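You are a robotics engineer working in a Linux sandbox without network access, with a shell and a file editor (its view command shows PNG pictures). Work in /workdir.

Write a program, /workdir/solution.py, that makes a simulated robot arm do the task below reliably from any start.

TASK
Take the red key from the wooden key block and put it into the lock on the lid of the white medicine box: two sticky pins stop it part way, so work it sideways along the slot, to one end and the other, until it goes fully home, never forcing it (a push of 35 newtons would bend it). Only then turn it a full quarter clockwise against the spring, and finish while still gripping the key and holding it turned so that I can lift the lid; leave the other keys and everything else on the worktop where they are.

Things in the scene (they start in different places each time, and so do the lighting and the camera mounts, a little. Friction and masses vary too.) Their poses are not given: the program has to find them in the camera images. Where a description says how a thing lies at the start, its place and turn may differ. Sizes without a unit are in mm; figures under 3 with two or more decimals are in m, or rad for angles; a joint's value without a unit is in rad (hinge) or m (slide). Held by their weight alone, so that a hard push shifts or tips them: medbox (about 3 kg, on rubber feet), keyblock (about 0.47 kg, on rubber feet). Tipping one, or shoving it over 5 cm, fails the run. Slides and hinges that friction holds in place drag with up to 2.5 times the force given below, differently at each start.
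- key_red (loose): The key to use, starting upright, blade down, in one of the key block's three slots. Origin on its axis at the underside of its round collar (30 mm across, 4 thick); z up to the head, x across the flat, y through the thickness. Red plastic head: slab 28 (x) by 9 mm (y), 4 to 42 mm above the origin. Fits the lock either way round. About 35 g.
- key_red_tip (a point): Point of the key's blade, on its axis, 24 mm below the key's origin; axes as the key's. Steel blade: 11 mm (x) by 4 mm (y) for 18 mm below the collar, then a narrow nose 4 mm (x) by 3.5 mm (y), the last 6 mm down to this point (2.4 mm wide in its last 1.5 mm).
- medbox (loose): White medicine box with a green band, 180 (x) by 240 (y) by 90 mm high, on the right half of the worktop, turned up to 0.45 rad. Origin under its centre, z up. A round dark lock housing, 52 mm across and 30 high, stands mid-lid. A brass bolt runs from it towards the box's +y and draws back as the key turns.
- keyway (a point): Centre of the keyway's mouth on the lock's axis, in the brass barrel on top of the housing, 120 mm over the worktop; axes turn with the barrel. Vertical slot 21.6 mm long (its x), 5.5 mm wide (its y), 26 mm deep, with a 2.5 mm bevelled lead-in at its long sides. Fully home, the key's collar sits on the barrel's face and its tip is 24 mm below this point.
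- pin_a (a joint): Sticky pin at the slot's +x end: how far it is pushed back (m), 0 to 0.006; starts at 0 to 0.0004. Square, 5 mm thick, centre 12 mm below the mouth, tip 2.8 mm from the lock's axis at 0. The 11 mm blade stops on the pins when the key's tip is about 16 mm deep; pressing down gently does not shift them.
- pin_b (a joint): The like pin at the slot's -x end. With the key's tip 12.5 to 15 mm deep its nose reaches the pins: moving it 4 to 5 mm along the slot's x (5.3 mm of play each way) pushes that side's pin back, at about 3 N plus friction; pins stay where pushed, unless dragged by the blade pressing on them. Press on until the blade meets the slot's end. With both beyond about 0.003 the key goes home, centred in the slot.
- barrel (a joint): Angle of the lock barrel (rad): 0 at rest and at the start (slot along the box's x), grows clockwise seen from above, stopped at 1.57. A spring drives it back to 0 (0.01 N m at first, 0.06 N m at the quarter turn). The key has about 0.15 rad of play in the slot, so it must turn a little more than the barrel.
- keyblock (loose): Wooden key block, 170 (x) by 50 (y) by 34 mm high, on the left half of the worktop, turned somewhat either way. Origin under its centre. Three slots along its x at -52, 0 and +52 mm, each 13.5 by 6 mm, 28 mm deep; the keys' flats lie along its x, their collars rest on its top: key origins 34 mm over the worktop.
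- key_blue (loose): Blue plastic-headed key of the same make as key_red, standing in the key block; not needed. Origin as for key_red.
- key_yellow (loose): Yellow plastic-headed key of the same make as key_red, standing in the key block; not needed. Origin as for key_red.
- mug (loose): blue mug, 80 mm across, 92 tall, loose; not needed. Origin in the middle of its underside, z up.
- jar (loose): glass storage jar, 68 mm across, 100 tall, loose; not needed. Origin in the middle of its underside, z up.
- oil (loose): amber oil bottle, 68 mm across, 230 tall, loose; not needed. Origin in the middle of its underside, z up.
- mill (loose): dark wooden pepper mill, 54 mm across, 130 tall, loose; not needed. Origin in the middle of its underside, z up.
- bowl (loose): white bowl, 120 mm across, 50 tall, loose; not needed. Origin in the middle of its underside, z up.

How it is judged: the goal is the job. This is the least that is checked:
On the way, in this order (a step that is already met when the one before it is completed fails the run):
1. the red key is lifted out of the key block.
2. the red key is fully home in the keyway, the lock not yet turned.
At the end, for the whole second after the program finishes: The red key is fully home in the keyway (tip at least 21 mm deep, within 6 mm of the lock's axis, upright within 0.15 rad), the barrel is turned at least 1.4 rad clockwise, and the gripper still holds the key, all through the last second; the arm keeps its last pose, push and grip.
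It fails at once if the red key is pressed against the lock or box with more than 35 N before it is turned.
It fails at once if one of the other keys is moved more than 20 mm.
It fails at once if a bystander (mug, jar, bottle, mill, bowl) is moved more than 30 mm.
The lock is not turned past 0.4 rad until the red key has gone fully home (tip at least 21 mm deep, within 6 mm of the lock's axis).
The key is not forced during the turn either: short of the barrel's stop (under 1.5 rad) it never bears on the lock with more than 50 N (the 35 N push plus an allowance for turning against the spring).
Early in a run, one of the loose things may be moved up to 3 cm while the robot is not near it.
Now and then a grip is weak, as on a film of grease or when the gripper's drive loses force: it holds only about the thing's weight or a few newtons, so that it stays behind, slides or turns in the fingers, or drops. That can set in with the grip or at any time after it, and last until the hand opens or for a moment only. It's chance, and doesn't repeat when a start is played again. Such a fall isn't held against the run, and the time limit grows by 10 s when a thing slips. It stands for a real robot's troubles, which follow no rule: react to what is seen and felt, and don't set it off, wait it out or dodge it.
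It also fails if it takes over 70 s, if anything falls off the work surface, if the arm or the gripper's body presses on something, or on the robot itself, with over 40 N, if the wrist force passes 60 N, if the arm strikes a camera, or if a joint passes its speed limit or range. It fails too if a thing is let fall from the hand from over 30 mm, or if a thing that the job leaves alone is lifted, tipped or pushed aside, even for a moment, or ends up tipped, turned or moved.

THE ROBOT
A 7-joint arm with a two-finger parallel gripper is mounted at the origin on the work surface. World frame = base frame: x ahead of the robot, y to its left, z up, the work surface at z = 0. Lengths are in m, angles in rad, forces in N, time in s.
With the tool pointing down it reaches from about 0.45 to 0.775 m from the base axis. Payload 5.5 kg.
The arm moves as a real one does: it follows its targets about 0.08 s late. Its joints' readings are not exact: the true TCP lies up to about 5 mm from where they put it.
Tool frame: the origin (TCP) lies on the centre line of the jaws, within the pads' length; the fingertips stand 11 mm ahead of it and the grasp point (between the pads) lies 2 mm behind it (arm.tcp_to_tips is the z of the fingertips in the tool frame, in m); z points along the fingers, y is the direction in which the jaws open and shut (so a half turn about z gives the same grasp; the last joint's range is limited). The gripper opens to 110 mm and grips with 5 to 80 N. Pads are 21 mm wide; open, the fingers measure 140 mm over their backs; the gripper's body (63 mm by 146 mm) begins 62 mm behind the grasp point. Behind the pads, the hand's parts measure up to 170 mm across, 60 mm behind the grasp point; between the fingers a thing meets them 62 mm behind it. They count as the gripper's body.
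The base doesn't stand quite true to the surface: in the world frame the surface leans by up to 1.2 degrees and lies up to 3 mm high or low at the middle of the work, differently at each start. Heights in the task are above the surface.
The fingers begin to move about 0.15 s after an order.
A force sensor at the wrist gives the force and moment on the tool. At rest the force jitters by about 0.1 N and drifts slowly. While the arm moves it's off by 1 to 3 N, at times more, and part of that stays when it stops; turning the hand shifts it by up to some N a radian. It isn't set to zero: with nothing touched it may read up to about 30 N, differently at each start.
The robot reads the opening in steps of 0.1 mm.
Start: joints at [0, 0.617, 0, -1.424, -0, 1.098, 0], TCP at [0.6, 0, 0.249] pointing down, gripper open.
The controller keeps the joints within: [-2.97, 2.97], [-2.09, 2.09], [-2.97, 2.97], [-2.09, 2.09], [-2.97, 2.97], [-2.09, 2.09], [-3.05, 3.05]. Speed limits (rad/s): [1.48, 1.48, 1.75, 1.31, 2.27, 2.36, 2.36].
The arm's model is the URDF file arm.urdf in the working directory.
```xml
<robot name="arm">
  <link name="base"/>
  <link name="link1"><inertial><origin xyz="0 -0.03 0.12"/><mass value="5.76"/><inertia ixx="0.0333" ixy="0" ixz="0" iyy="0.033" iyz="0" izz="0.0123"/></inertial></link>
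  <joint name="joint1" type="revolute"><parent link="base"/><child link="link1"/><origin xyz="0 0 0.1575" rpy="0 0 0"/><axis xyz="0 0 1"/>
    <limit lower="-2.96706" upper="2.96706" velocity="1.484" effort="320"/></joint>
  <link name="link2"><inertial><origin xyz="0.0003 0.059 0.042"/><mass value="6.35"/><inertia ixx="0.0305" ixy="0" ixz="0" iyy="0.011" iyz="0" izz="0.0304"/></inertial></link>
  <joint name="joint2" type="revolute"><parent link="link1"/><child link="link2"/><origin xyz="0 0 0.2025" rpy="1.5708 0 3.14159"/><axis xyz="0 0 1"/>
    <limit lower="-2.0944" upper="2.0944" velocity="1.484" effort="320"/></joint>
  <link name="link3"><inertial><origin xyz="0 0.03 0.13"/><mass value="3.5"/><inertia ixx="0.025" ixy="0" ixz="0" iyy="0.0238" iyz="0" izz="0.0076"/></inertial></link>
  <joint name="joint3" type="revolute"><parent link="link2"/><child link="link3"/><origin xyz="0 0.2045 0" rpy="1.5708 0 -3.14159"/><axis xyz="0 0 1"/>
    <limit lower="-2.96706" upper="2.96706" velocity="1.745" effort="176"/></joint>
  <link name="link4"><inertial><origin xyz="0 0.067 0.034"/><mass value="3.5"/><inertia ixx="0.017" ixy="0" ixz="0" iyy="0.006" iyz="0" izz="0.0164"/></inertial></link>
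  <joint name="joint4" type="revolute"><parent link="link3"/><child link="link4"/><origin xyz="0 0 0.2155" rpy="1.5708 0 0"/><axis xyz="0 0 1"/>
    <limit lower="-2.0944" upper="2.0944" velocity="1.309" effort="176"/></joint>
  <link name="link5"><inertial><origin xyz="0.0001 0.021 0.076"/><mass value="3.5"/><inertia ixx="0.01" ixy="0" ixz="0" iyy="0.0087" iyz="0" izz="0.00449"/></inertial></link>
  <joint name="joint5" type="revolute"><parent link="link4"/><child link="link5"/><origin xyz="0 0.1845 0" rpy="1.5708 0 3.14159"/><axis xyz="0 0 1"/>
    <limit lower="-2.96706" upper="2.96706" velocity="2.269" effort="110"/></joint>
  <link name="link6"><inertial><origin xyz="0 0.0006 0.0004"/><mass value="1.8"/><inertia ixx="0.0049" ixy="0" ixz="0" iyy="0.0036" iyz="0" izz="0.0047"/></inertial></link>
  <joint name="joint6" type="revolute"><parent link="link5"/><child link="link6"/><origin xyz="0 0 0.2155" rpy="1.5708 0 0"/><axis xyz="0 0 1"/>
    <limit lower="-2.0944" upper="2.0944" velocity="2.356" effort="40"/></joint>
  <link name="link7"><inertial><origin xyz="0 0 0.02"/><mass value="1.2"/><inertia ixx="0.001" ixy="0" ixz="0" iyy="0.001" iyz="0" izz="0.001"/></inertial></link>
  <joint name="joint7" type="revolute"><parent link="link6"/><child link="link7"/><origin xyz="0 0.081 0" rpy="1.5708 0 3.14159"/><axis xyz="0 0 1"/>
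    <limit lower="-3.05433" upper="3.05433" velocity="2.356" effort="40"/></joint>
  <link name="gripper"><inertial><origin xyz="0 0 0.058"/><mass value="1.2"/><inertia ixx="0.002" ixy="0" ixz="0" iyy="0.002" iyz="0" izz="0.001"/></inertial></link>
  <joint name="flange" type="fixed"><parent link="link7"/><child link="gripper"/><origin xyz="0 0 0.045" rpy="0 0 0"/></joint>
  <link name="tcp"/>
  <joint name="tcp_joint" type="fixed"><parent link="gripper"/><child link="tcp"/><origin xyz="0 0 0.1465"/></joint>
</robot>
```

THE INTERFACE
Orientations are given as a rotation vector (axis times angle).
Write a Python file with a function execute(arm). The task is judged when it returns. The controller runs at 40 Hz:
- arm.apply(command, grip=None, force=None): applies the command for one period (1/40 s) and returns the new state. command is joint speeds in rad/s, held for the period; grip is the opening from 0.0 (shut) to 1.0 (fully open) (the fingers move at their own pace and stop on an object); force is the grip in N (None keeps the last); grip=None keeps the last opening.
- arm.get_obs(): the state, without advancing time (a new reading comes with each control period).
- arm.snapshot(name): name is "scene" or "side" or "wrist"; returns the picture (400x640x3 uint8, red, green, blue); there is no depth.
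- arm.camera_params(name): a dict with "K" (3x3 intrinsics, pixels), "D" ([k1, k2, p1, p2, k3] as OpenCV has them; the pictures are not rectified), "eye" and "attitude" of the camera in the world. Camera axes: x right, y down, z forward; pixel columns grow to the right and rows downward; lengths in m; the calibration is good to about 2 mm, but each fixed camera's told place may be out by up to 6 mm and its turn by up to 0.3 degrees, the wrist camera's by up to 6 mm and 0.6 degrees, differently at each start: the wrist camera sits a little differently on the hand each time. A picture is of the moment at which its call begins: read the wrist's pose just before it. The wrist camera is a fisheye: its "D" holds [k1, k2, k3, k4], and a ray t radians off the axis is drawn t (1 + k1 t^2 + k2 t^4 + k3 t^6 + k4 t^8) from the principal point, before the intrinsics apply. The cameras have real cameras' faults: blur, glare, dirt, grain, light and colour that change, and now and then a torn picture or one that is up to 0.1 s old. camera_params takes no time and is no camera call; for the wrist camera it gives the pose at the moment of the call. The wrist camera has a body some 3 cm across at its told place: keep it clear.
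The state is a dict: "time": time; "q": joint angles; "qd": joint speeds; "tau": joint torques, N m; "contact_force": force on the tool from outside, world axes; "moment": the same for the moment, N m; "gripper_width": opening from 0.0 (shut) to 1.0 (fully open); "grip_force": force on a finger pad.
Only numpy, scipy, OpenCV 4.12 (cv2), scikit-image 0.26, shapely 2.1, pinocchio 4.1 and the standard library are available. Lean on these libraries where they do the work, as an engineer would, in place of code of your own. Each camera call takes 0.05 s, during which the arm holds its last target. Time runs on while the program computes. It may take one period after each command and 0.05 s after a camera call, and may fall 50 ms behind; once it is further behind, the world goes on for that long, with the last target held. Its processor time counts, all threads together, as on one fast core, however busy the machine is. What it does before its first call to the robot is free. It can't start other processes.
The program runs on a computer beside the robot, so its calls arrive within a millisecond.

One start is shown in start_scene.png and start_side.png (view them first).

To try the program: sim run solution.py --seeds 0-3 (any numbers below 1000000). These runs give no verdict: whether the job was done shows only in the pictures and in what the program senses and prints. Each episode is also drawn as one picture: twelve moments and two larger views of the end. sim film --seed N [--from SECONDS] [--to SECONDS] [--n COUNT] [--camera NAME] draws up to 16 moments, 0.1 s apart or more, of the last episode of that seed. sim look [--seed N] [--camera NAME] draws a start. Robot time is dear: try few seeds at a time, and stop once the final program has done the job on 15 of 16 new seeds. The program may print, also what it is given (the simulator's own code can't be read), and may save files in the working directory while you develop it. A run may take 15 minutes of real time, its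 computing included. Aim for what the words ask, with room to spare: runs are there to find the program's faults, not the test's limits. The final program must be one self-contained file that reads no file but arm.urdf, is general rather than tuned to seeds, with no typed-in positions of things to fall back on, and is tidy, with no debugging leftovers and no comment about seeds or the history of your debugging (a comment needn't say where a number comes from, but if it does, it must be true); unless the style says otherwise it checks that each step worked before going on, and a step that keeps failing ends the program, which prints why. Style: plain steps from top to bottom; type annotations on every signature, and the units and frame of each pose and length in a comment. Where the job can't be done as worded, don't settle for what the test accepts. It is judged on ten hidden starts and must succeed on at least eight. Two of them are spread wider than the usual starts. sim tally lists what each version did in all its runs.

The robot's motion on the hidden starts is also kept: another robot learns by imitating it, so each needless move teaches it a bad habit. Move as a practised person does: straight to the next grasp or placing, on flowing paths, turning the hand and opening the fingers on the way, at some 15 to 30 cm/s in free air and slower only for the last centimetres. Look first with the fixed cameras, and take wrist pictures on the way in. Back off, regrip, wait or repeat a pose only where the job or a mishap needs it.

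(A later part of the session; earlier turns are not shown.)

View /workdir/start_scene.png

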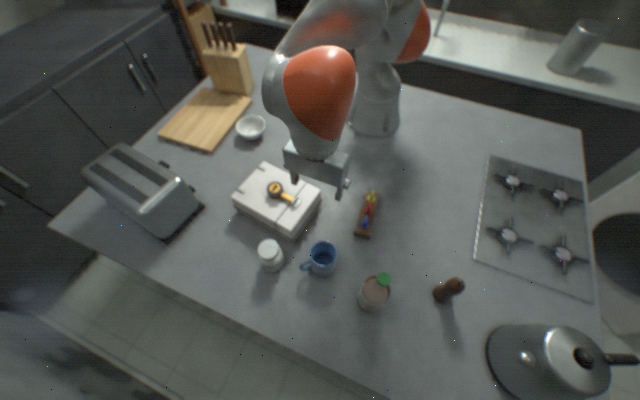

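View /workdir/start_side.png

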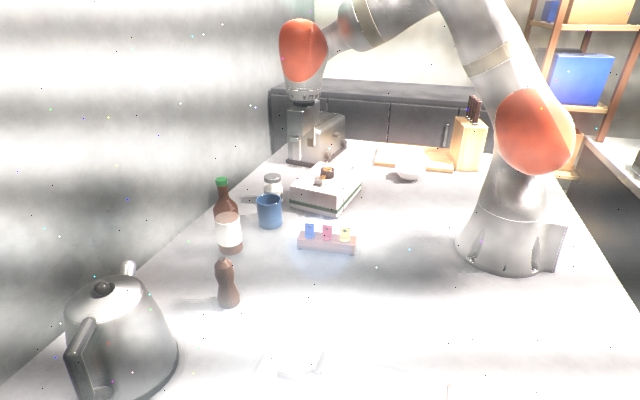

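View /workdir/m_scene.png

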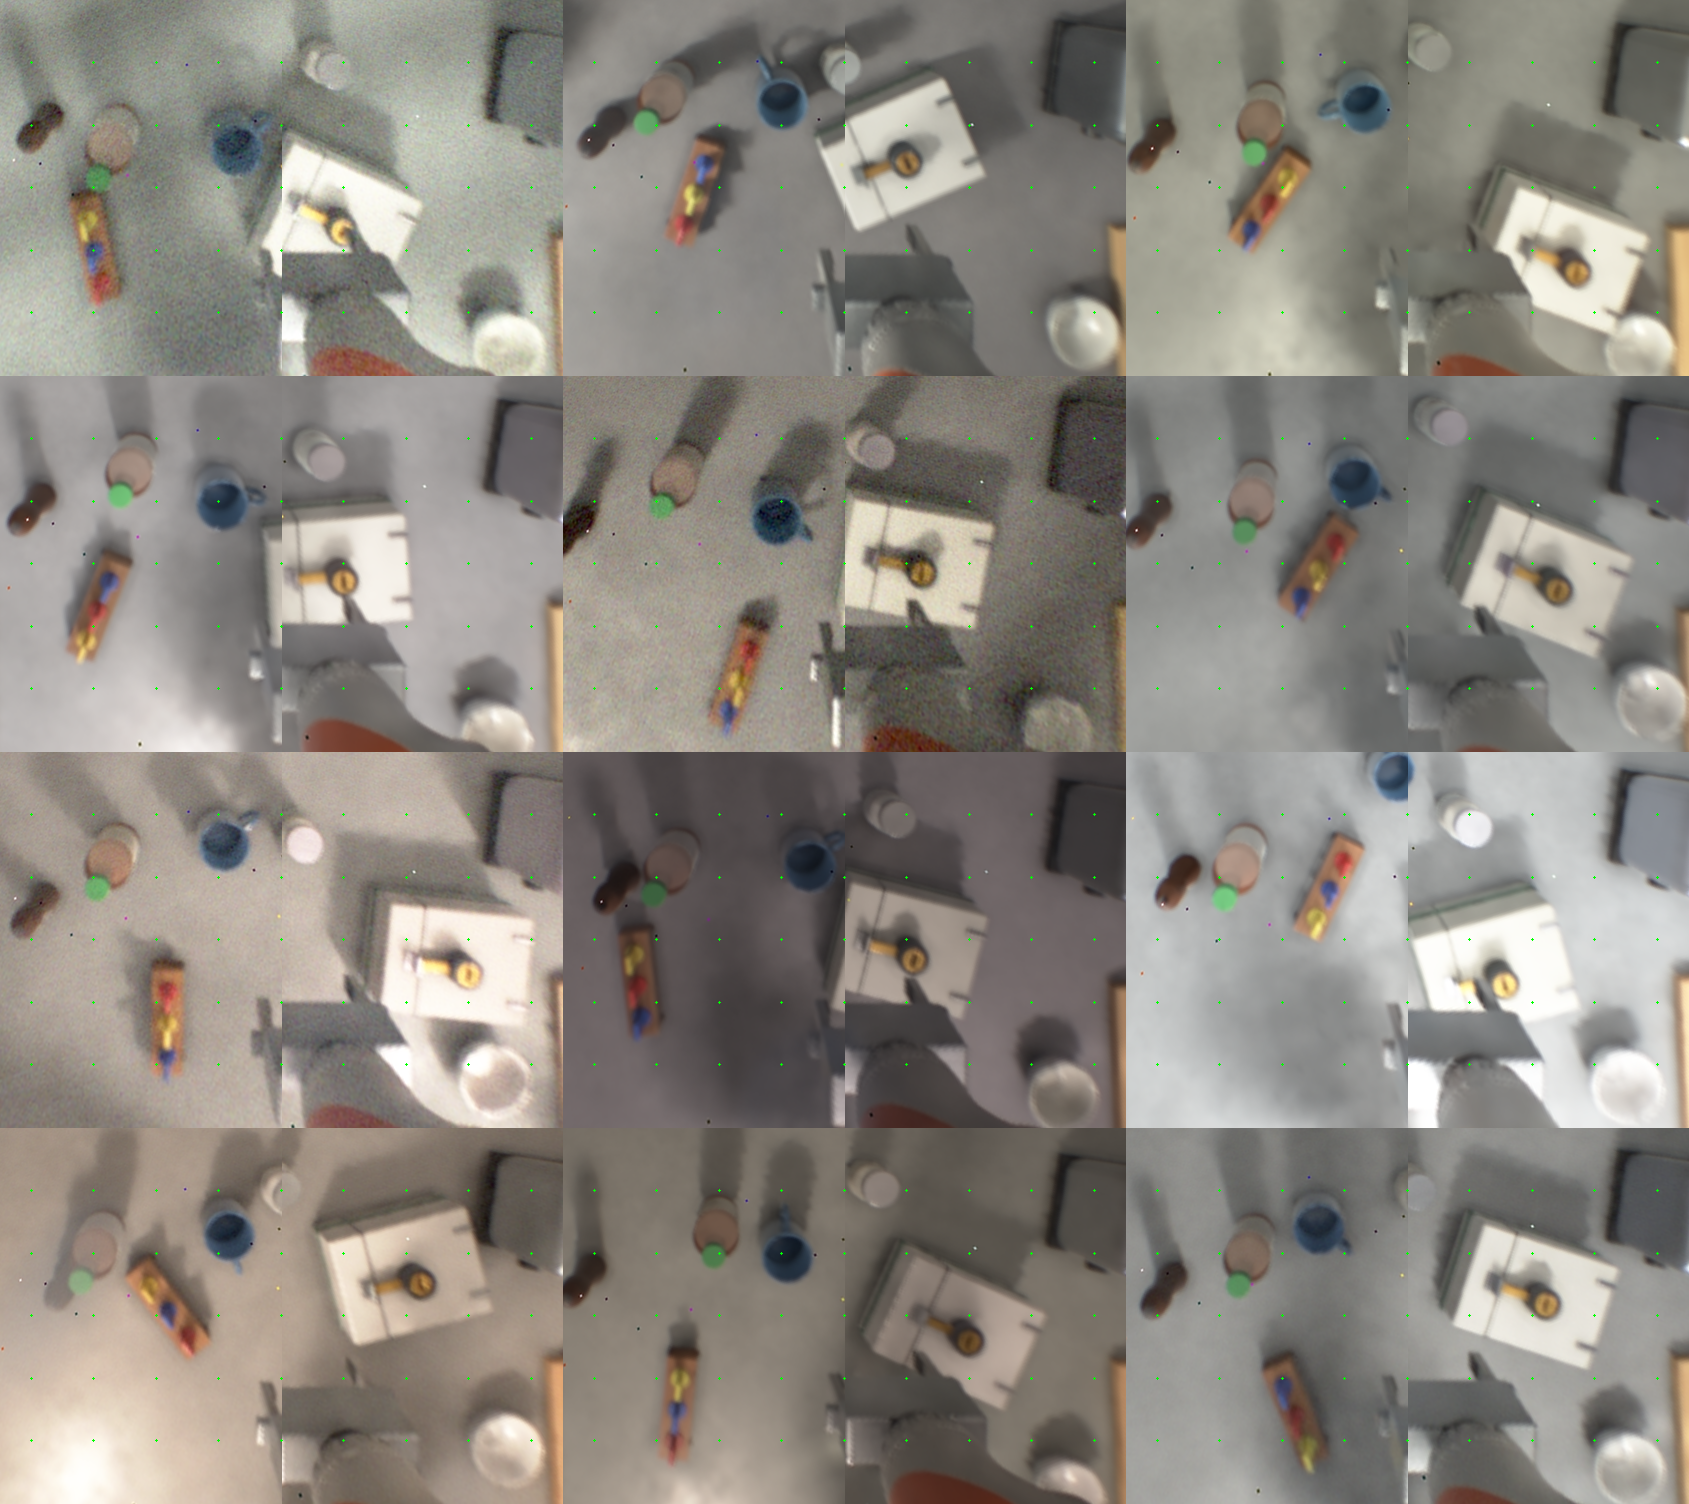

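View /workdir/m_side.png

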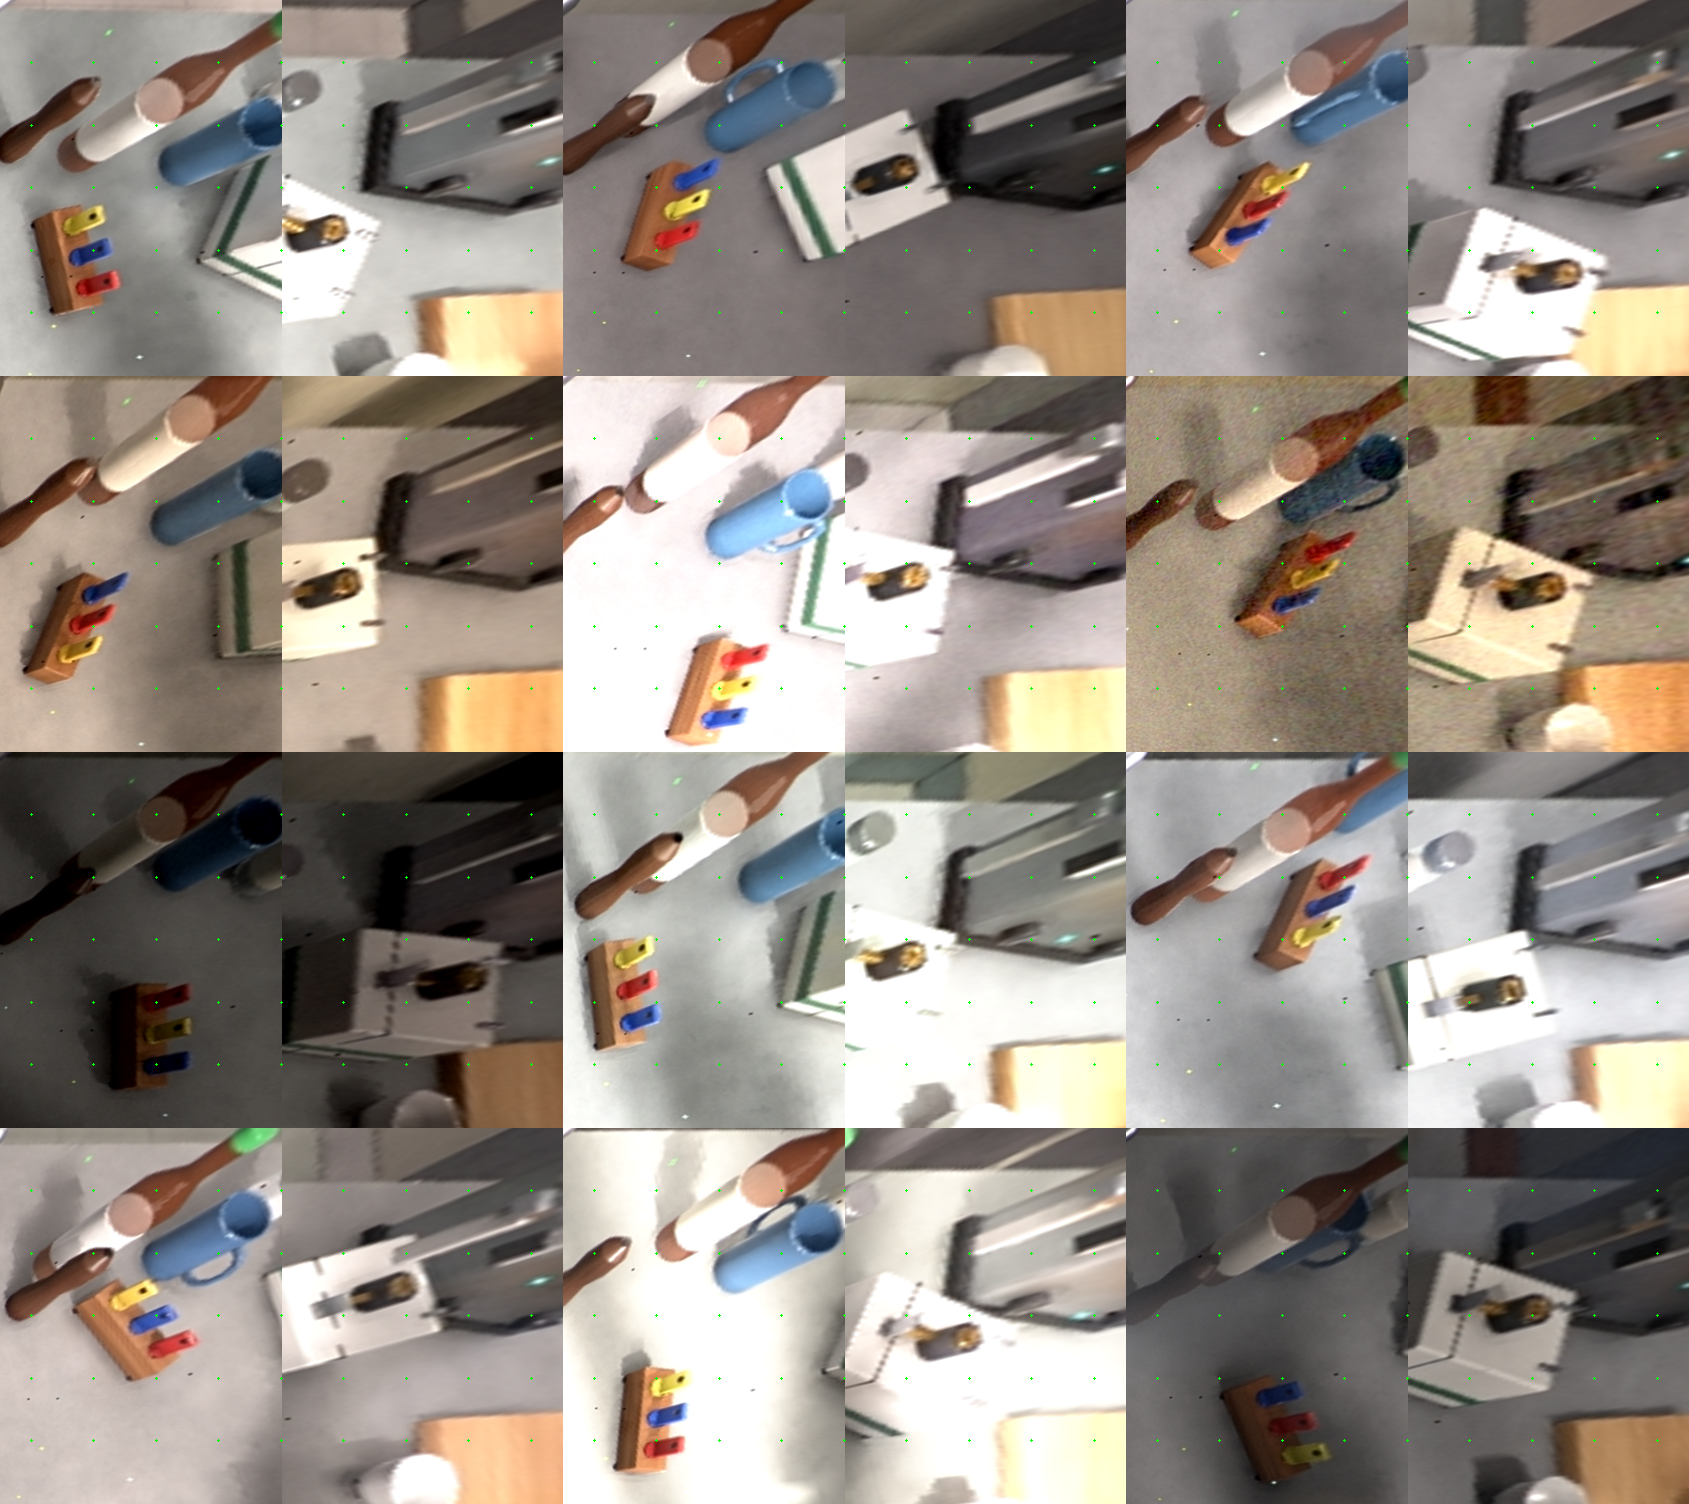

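```bash
cd /workdir; cat > core.py <<'E'
from __future__ import annotations
import itertools
from dataclasses import dataclass
from typing import Any, Callable
import cv2
import numpy as np
import pinocchio as pin
Array=np.ndarray
cv2.setNumThreads(1)
DT=0.025
MODEL=pin.buildModelFromUrdf('arm.urdf'); DATA=MODEL.createData(); TCP=MODEL.getFrameId('tcp')
def pose(p,rv=(0,0,0)):
    T=np.eye(4);T[:3,:3]=pin.exp3(np.array(rv,float));T[:3,3]=p;return T
DOWN=pose((0,0,0),(0,np.pi,0))
def move(T,P): return P@T[:3,:3].T+T[:3,3]
def fk(q):
    pin.framesForwardKinematics(MODEL,DATA,q);return DATA.oMf[TCP].homogeneous.copy()
def ik(q,T):
    q=q.copy()
    for _ in range(3):
        A=fk(q);e=np.r_[T[:3,3]-A[:3,3],pin.log3(T[:3,:3]@A[:3,:3].T)]
        J=pin.computeFrameJacobian(MODEL,DATA,q,TCP,pin.LOCAL_WORLD_ALIGNED);J[:,2]=0
        q+=J.T@np.linalg.solve(J@J.T+1e-5*np.eye(6),e)
    return q
@dataclass
class View:
    image:Array;K:Array;D:Array;pose:Array;fisheye:bool
    def project(self,P):
        c=(P-self.pose[:3,3])@self.pose[:3,:3]
        r=np.hypot(c[...,0],c[...,1])+1e-12
        if self.fisheye:
            t=np.arctan2(r,c[...,2]);s=t*np.polyval([*self.D[::-1],1],t*t)/r
        else:
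            t=r/c[...,2];s=np.polyval([self.D[4],self.D[1],self.D[0],1],t*t)/c[...,2]
        return c[...,:2]*s[...,None]*self.K[[0,1],[0,1]]+self.K[:2,2]
def mkview(p,im,n): return View(im,p['K'],p['D'],pose(p['eye'],p['attitude']),n=='wrist')
CELL=.004
def grid(x0,x1,y0,y1,z,c=CELL):
    X,Y=np.meshgrid(np.arange(x0,x1,c),np.arange(y0,y1,c),indexing='ij');return np.dstack([X,Y,np.full_like(X,z)])
def plan_view(v,G):
    im=cv2.remap(cv2.medianBlur(v.image,3),v.project(G).astype('f4'),None,cv2.INTER_LINEAR,borderMode=cv2.BORDER_REPLICATE).astype('f4')
    return im/np.maximum(np.median(im[::4,::4].reshape(-1,3),0),4)
def hues(im):
    r,g,b=cv2.split(im);s=r+g+b+.5
    return np.stack([r-g-1.5*np.abs(g-b)*(g>b), np.minimum(r,g)-b-np.abs(r-g), b-r*.5-g*.5])/s
def blob(m,a,b): return cv2.GaussianBlur(m,(0,0),a)-cv2.GaussianBlur(m,(0,0),b)
def find_keys(views):
    G=grid(.3,.86,-.06,.48,.057)
    maps=[np.maximum([blob(np.maximum(h,0),1.5,6) for h in hues(plan_view(v,G))],0) for v in views]
    S=np.sqrt(maps[0]*maps[1])+.25*(maps[0]+maps[1])
    peaks=np.argwhere(S[0]==cv2.dilate(S[0],np.ones((7,7))))
    peaks=peaks[np.argsort(-S[0][tuple(peaks.T)])[:8]]
    off=np.array(list(itertools.product(range(-2,3),repeat=2)))
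    c=(peaks[:,None]+off).reshape(-1,2)
    yaws=np.arange(-1.56,1.57,.04);u=np.c_[np.cos(yaws),np.sin(yaws)]*.052/CELL
    best=(0,)
    for slots in itertools.permutations((-1,0,1)):
        sc=1
        for k in range(3):
            p=(c[:,None]+u*(slots[k]-slots[0])).astype('f4')
            sc=sc*cv2.remap(S[k],p[...,1],p[...,0],cv2.INTER_LINEAR)
        i,j=np.unravel_index(sc.argmax(),sc.shape)
        if sc[i,j]>best[0]: best=(sc[i,j],G[tuple(c[i])],yaws[j],slots)
    return best[0]**(1/3),pose((*best[1][:2],.034),(0,0,best[2])),best[3]
def find_lock(v):
    G=grid(.3,.86,-.48,.08,.12)
    im=plan_view(v,G);grey=np.log(im.mean(2)+.1);brass=(im[...,0]-im[...,2])/(im.sum(2)+.5)
    r=np.hypot(*np.mgrid[-18:19,-18:19])*CELL
    def ring(m,a,b): k=((r>=a)&(r<b)).astype('f4');return cv2.filter2D(m,-1,k/k.sum())
    S=np.maximum(ring(brass,0,.014)-ring(brass,.022,.045),0)*np.maximum(ring(grey,.04,.07)-ring(grey,.017,.026),0)
    i=np.unravel_index(S.argmax(),S.shape);p=G[i]
    yaws=np.arange(-1.2,1.2,.02);s=np.arange(.034,.066,.004)
    P=np.stack([p[0]-np.outer(np.sin(yaws),s),p[1]+np.outer(np.cos(yaws),s),np.full((len(yaws),len(s)),.097)],-1)
    c=cv2.remap(cv2.GaussianBlur(v.image.astype('f4'),(0,0),1),v.project(P).astype('f4'),None,cv2.INTER_LINEAR)
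    b=((c[...,0]-c[...,2])/(c.sum(2)+30)).mean(1)
    return S[i],pose(p,(0,0,yaws[b.argmax()]))
def yaw_of(T): return np.arctan2(T[1,0],T[0,0])
E
cat > t1.py <<'E'
from core import *
import pickle,glob,time
np.set_printoptions(precision=3,suppress=True)
for f in sorted(glob.glob('d/start_*.pkl')):
    r=pickle.load(open(f,'rb'))
    for k in (0,1):
        vs=[mkview(r[n][0],r[n][1][k],n) for n in('scene','side')]
        t=time.time();s,K,sl=find_keys(vs);t1=time.time();s2,L=find_lock(vs[0])
        print('%.3f'%s,K[:2,3],'%.2f'%yaw_of(K),sl,'| %.3f'%s2,L[:2,3],'%.2f'%yaw_of(L),'%.3f %.3f'%(t1-t,time.time()-t1))
E
python3 t1.py
```

```text
0.179 [0.444 0.292] 0.16 (-1, 1, 0) | 0.039 [ 0.536 -0.096] -0.34 0.029 0.017
0.172 [0.444 0.296] 0.08 (-1, 1, 0) | 0.033 [ 0.536 -0.092] -0.38 0.014 0.017
0.188 [0.528 0.26 ] -0.32 (-1, 0, 1) | 0.100 [ 0.644 -0.1  ] 0.56 0.016 0.014
0.189 [0.528 0.26 ] -0.32 (-1, 0, 1) | 0.098 [ 0.644 -0.1  ] 0.56 0.016 0.018
0.169 [0.572 0.224] -0.56 (0, 1, -1) | 0.099 [ 0.468 -0.268] -0.26 0.015 0.014
0.170 [0.572 0.224] -0.56 (0, 1, -1) | 0.098 [ 0.468 -0.268] -0.26 0.015 0.016
0.144 [0.516 0.296] -0.40 (0, -1, 1) | 0.078 [ 0.576 -0.096] 0.22 0.016 0.015
0.143 [0.516 0.296] -0.40 (0, -1, 1) | 0.080 [ 0.576 -0.096] 0.22 0.016 0.016
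0.164 [0.456 0.156] -0.28 (1, 0, -1) | 0.133 [ 0.588 -0.124] -0.10 0.009 0.010
0.163 [0.456 0.156] -0.28 (1, 0, -1) | 0.115 [ 0.588 -0.124] -0.10 0.009 0.008
0.177 [0.628 0.116] -0.56 (1, 0, -1) | 0.094 [ 0.56  -0.236] -0.32 0.017 0.016
0.153 [0.628 0.116] -0.56 (1, 0, -1) | 0.093 [ 0.56  -0.236] -0.32 0.015 0.013
0.192 [0.512 0.18 ] 0.00 (1, 0, -1) | 0.039 [ 0.548 -0.296] -0.12 0.012 0.009
0.166 [0.512 0.18 ] 0.00 (1, 0, -1) | 0.041 [ 0.548 -0.296] -0.12 0.009 0.009
0.203 [0.524 0.332] 0.08 (0, 1, -1) | 0.076 [ 0.572 -0.108] -0.12 0.010 0.010
0.199 [0.524 0.332] 0.08 (0, 1, -1) | 0.076 [ 0.572 -0.108] -0.12 0.009 0.009
0.111 [0.712 0.104] -0.40 (1, -1, 0) | 0.039 [ 0.532 -0.152] 0.38 0.009 0.010
0.112 [0.712 0.104] -0.40 (1, -1, 0) | 0.039 [ 0.532 -0.152] 0.38 0.010 0.010
0.137 [0.56  0.152] 0.64 (-1, 1, 0) | 0.110 [ 0.652 -0.22 ] 0.36 0.013 0.013
0.136 [0.56  0.156] 0.60 (-1, 1, 0) | 0.112 [ 0.652 -0.22 ] 0.36 0.013 0.013
0.154 [0.392 0.272] -0.04 (-1, 1, 0) | 0.111 [ 0.56  -0.196] -0.40 0.014 0.018
0.159 [0.392 0.272] -0.08 (-1, 1, 0) | 0.111 [ 0.56  -0.196] -0.40 0.015 0.013
0.169 [0.432 0.18 ] 0.40 (0, -1, 1) | 0.095 [ 0.62 -0.22] -0.24 0.015 0.013
0.176 [0.432 0.18 ] 0.40 (0, -1, 1) | 0.096 [ 0.62 -0.22] -0.24 0.013 0.013
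```

```bash
cd /workdir; cat core.py > rec.py; cat >> rec.py <<'E'
import pickle,time
def execute(arm):
    o=arm.get_obs();st={'q':o['q'].copy()};log=[];pics=[]
    def snap(n,tag):
        o=arm.get_obs();p=arm.camera_params(n);im=arm.snapshot(n);pics.append((n,tag,p,im,o));return mkview(p,im,n)
    def step(T,g=None):
        q=ik(st['q'],T);v=np.clip((q-st['q'])/DT,-1.2,1.2);st['q']=st['q']+v*DT
        o=arm.apply(v,g,40);log.append((o,st['q'].copy()))
    def go(T,dur,g=None,shots=(),tag=''):
        A=fk(st['q']);w=pin.log3(T[:3,:3]@A[:3,:3].T);n=int(dur/DT)
        for i in range(1,n+1):
            s=i/n;s=s**3*(10-15*s+6*s*s);B=pose(A[:3,3]+s*(T[:3,3]-A[:3,3]),w*s);B[:3,:3]=B[:3,:3]@A[:3,:3]
            step(B,g)
            if i in [int(x*n) for x in shots]: snap('wrist',tag+'mv')
    def rest(tag):
        T=fk(st['q'])
        for _ in range(14): step(T)
        snap('wrist',tag);snap('wrist',tag)
    vs=[snap(n,'start') for n in('scene','side')];snap('wrist','start')
    s,K,sl=find_keys(vs)
    go(K@pose((0,0,.12))@DOWN,1.6,.45,(.3,.5,.7),'key');rest('key')
    go(K@pose((0,0,.06))@DOWN,.8,.45,(.5,),'key');rest('key')
    go(K@pose((0,0,.028))@DOWN,.6,.45,(.5,),'key');rest('key')
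    s,L=find_lock(snap('scene','lock'));snap('side','lock')
    go(K@pose((0,0,.16))@DOWN,1,.45)
    go(L@pose((0,0,.09))@DOWN,2,.3,(.4,.55,.7,.85),'lock');rest('lock')
    go(L@pose((0,0,.04))@DOWN,.6,.3);rest('lock')
    go(L@pose((0,0,.05),(0,0,-1.5))@DOWN,1.6,.3);rest('lock')
    go(L@pose((-.04,.05,.05),(0,0,0.6))@DOWN,2.2,.7);rest('lock')
    pickle.dump((log,pics,K,L,sl),open('d/rec_%d_%d.pkl'%(K[0,3]*1e3,K[1,3]*1e3),'wb'))
E
sim run rec.py --seeds 1-4; ls d pics
```

```text
seed 1: ran (15.5 s)
  peaks (forces smoothed over 0.04 s; joint_speed as a share of its limit): {'wrist_N': 8.06, 'joint_speed': 0.51}
seed 2: ran (15.5 s)
  peaks (forces smoothed over 0.04 s; joint_speed as a share of its limit): {'wrist_N': 10.03, 'joint_speed': 0.58}
seed 3: ran (15.5 s)
  peaks (forces smoothed over 0.04 s; joint_speed as a share of its limit): {'wrist_N': 8.38, 'joint_speed': 0.51}
seed 4: ran (15.5 s)
  peaks (forces smoothed over 0.04 s; joint_speed as a share of its limit): {'wrist_N': 7.48, 'joint_speed': 0.51}
seed 1 drawn, picture: /workdir/pics/film_18_1.png
seed 2 drawn, picture: /workdir/pics/film_18_2.png
seed 3 drawn, picture: /workdir/pics/film_18_3.png
seed 4 drawn, picture: /workdir/pics/film_18_4.png
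4 run
d:
rec_516_296.pkl
rec_528_260.pkl
rec_572_224.pkl
rec_628_116.pkl
start_1799221979636.pkl
start_1799221979657.pkl
start_1799221983360.pkl
start_1799221983976.pkl
start_1799221986449.pkl
start_1799221986654.pkl
start_1799221990355.pkl
start_1799221990559.pkl
start_1799221993196.pkl
start_1799221993719.pkl
start_1799221996387.pkl
start_1799221996687.pkl

pics:
film_18_1.png
film_18_2.png
film_18_3.png
film_18_4.png
look_1.png
```

```bash
cd /workdir; python3 -c "import matplotlib" ; cat > plot.py <<'E'
import cv2,numpy as np
def plot(t,series,fn,W=1800,H=220):
    out=[]
    for name,Y in series:
        Y=np.asarray(Y,float).reshape(len(t),-1);im=np.full((H,W,3),255,'u1');lo,hi=Y.min(),Y.max()+1e-9
        for s in np.arange(np.ceil(t[0]),t[-1]): x=int((s-t[0])/(t[-1]-t[0])*W);cv2.line(im,(x,0),(x,H),(220,220,220));cv2.putText(im,'%d'%s,(x,H-3),0,.4,(0,0,0))
        if lo<0<hi: y=int(H-5-(0-lo)/(hi-lo)*(H-10));cv2.line(im,(0,y),(W,y),(200,200,200))
        for k in range(Y.shape[1]):
            cv2.polylines(im,[np.c_[(t-t[0])/(t[-1]-t[0])*W,H-5-(Y[:,k]-lo)/(hi-lo)*(H-10)].astype('i4')],False,[(0,0,255),(0,160,0),(255,0,0),(0,0,0),(200,0,200),(0,200,200),(200,200,0)][k],1,cv2.LINE_AA)
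        cv2.putText(im,'%s [%.4g, %.4g]'%(name,lo,hi),(5,15),0,.5,(0,0,0));im[-1]=0;out.append(im)
    cv2.imwrite(fn,np.vstack(out))
E
cat > t2.py <<'E'
from core import *
from plot import plot
import pickle,glob
log,pics,K,L,sl=pickle.load(open('d/rec_528_260.pkl','rb'))
t=np.array([o['time'] for o,q in log]);P=np.array([fk(o['q'])[:3,3] for o,q in log]);C=np.array([fk(q)[:3,3] for o,q in log])
F=np.array([o['contact_force'] for o,q in log]);M=np.array([o['moment'] for o,q in log])
plot(t,[('err',np.clip(P-C,-.002,.002)),('v',np.gradient(P,t,axis=0)),('F',F-F[0]),('M',M-M[0]),('w',[o['gripper_width'] for o,q in log]),('qerr',np.clip([o['q']-q for o,q in log],-.003,.003))],'z.png')
ims=[]
for f in sorted(glob.glob('d/rec_*'))[1:3]:
  log,pics,K,L,sl=pickle.load(open(f,'rb'))
  w=[p for p in pics if p[0]=='wrist'];print([(i,p[1],round(p[4]['time'],2)) for i,p in enumerate(w)])
  ims+=[cv2.resize(w[i][3][130:300,260:470,::-1],None,fx=3,fy=3,interpolation=cv2.INTER_CUBIC) for i in (4,7,10,15,16,18)]
cv2.imwrite('z2.png',np.vstack([np.hstack(ims[i:i+3]) for i in range(0,12,3)]))
E
python3 t2.py
```

View /workdir/z.png

View /workdir/z2.png

```text
[(0, 'start', 0.1), (1, 'keymv', 0.62), (2, 'keymv', 1.0), (3, 'keymv', 1.35), (4, 'key', 2.25), (5, 'key', 2.3), (6, 'keymv', 2.75), (7, 'key', 3.55), (8, 'key', 3.6), (9, 'keymv', 3.92), (10, 'key', 4.62), (11, 'key', 4.67), (12, 'lockmv', 6.62), (13, 'lockmv', 6.97), (14, 'lockmv', 7.33), (15, 'lockmv', 7.67), (16, 'lock', 8.38), (17, 'lock', 8.43), (18, 'lock', 9.4), (19, 'lock', 9.45), (20, 'lock', 11.45), (21, 'lock', 11.5), (22, 'lock', 14.1), (23, 'lock', 14.15)]
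[(0, 'start', 0.1), (1, 'keymv', 0.62), (2, 'keymv', 1.0), (3, 'keymv', 1.35), (4, 'key', 2.25), (5, 'key', 2.3), (6, 'keymv', 2.75), (7, 'key', 3.55), (8, 'key', 3.6), (9, 'keymv', 3.92), (10, 'key', 4.62), (11, 'key', 4.67), (12, 'lockmv', 6.62), (13, 'lockmv', 6.97), (14, 'lockmv', 7.33), (15, 'lockmv', 7.67), (16, 'lock', 8.38), (17, 'lock', 8.43), (18, 'lock', 9.4), (19, 'lock', 9.45), (20, 'lock', 11.45), (21, 'lock', 11.5), (22, 'lock', 14.1), (23, 'lock', 14.15)]
Traceback (most recent call last):
  File "<string>", line 1, in <module>
    import matplotlib
ModuleNotFoundError: No module named 'matplotlib'
```

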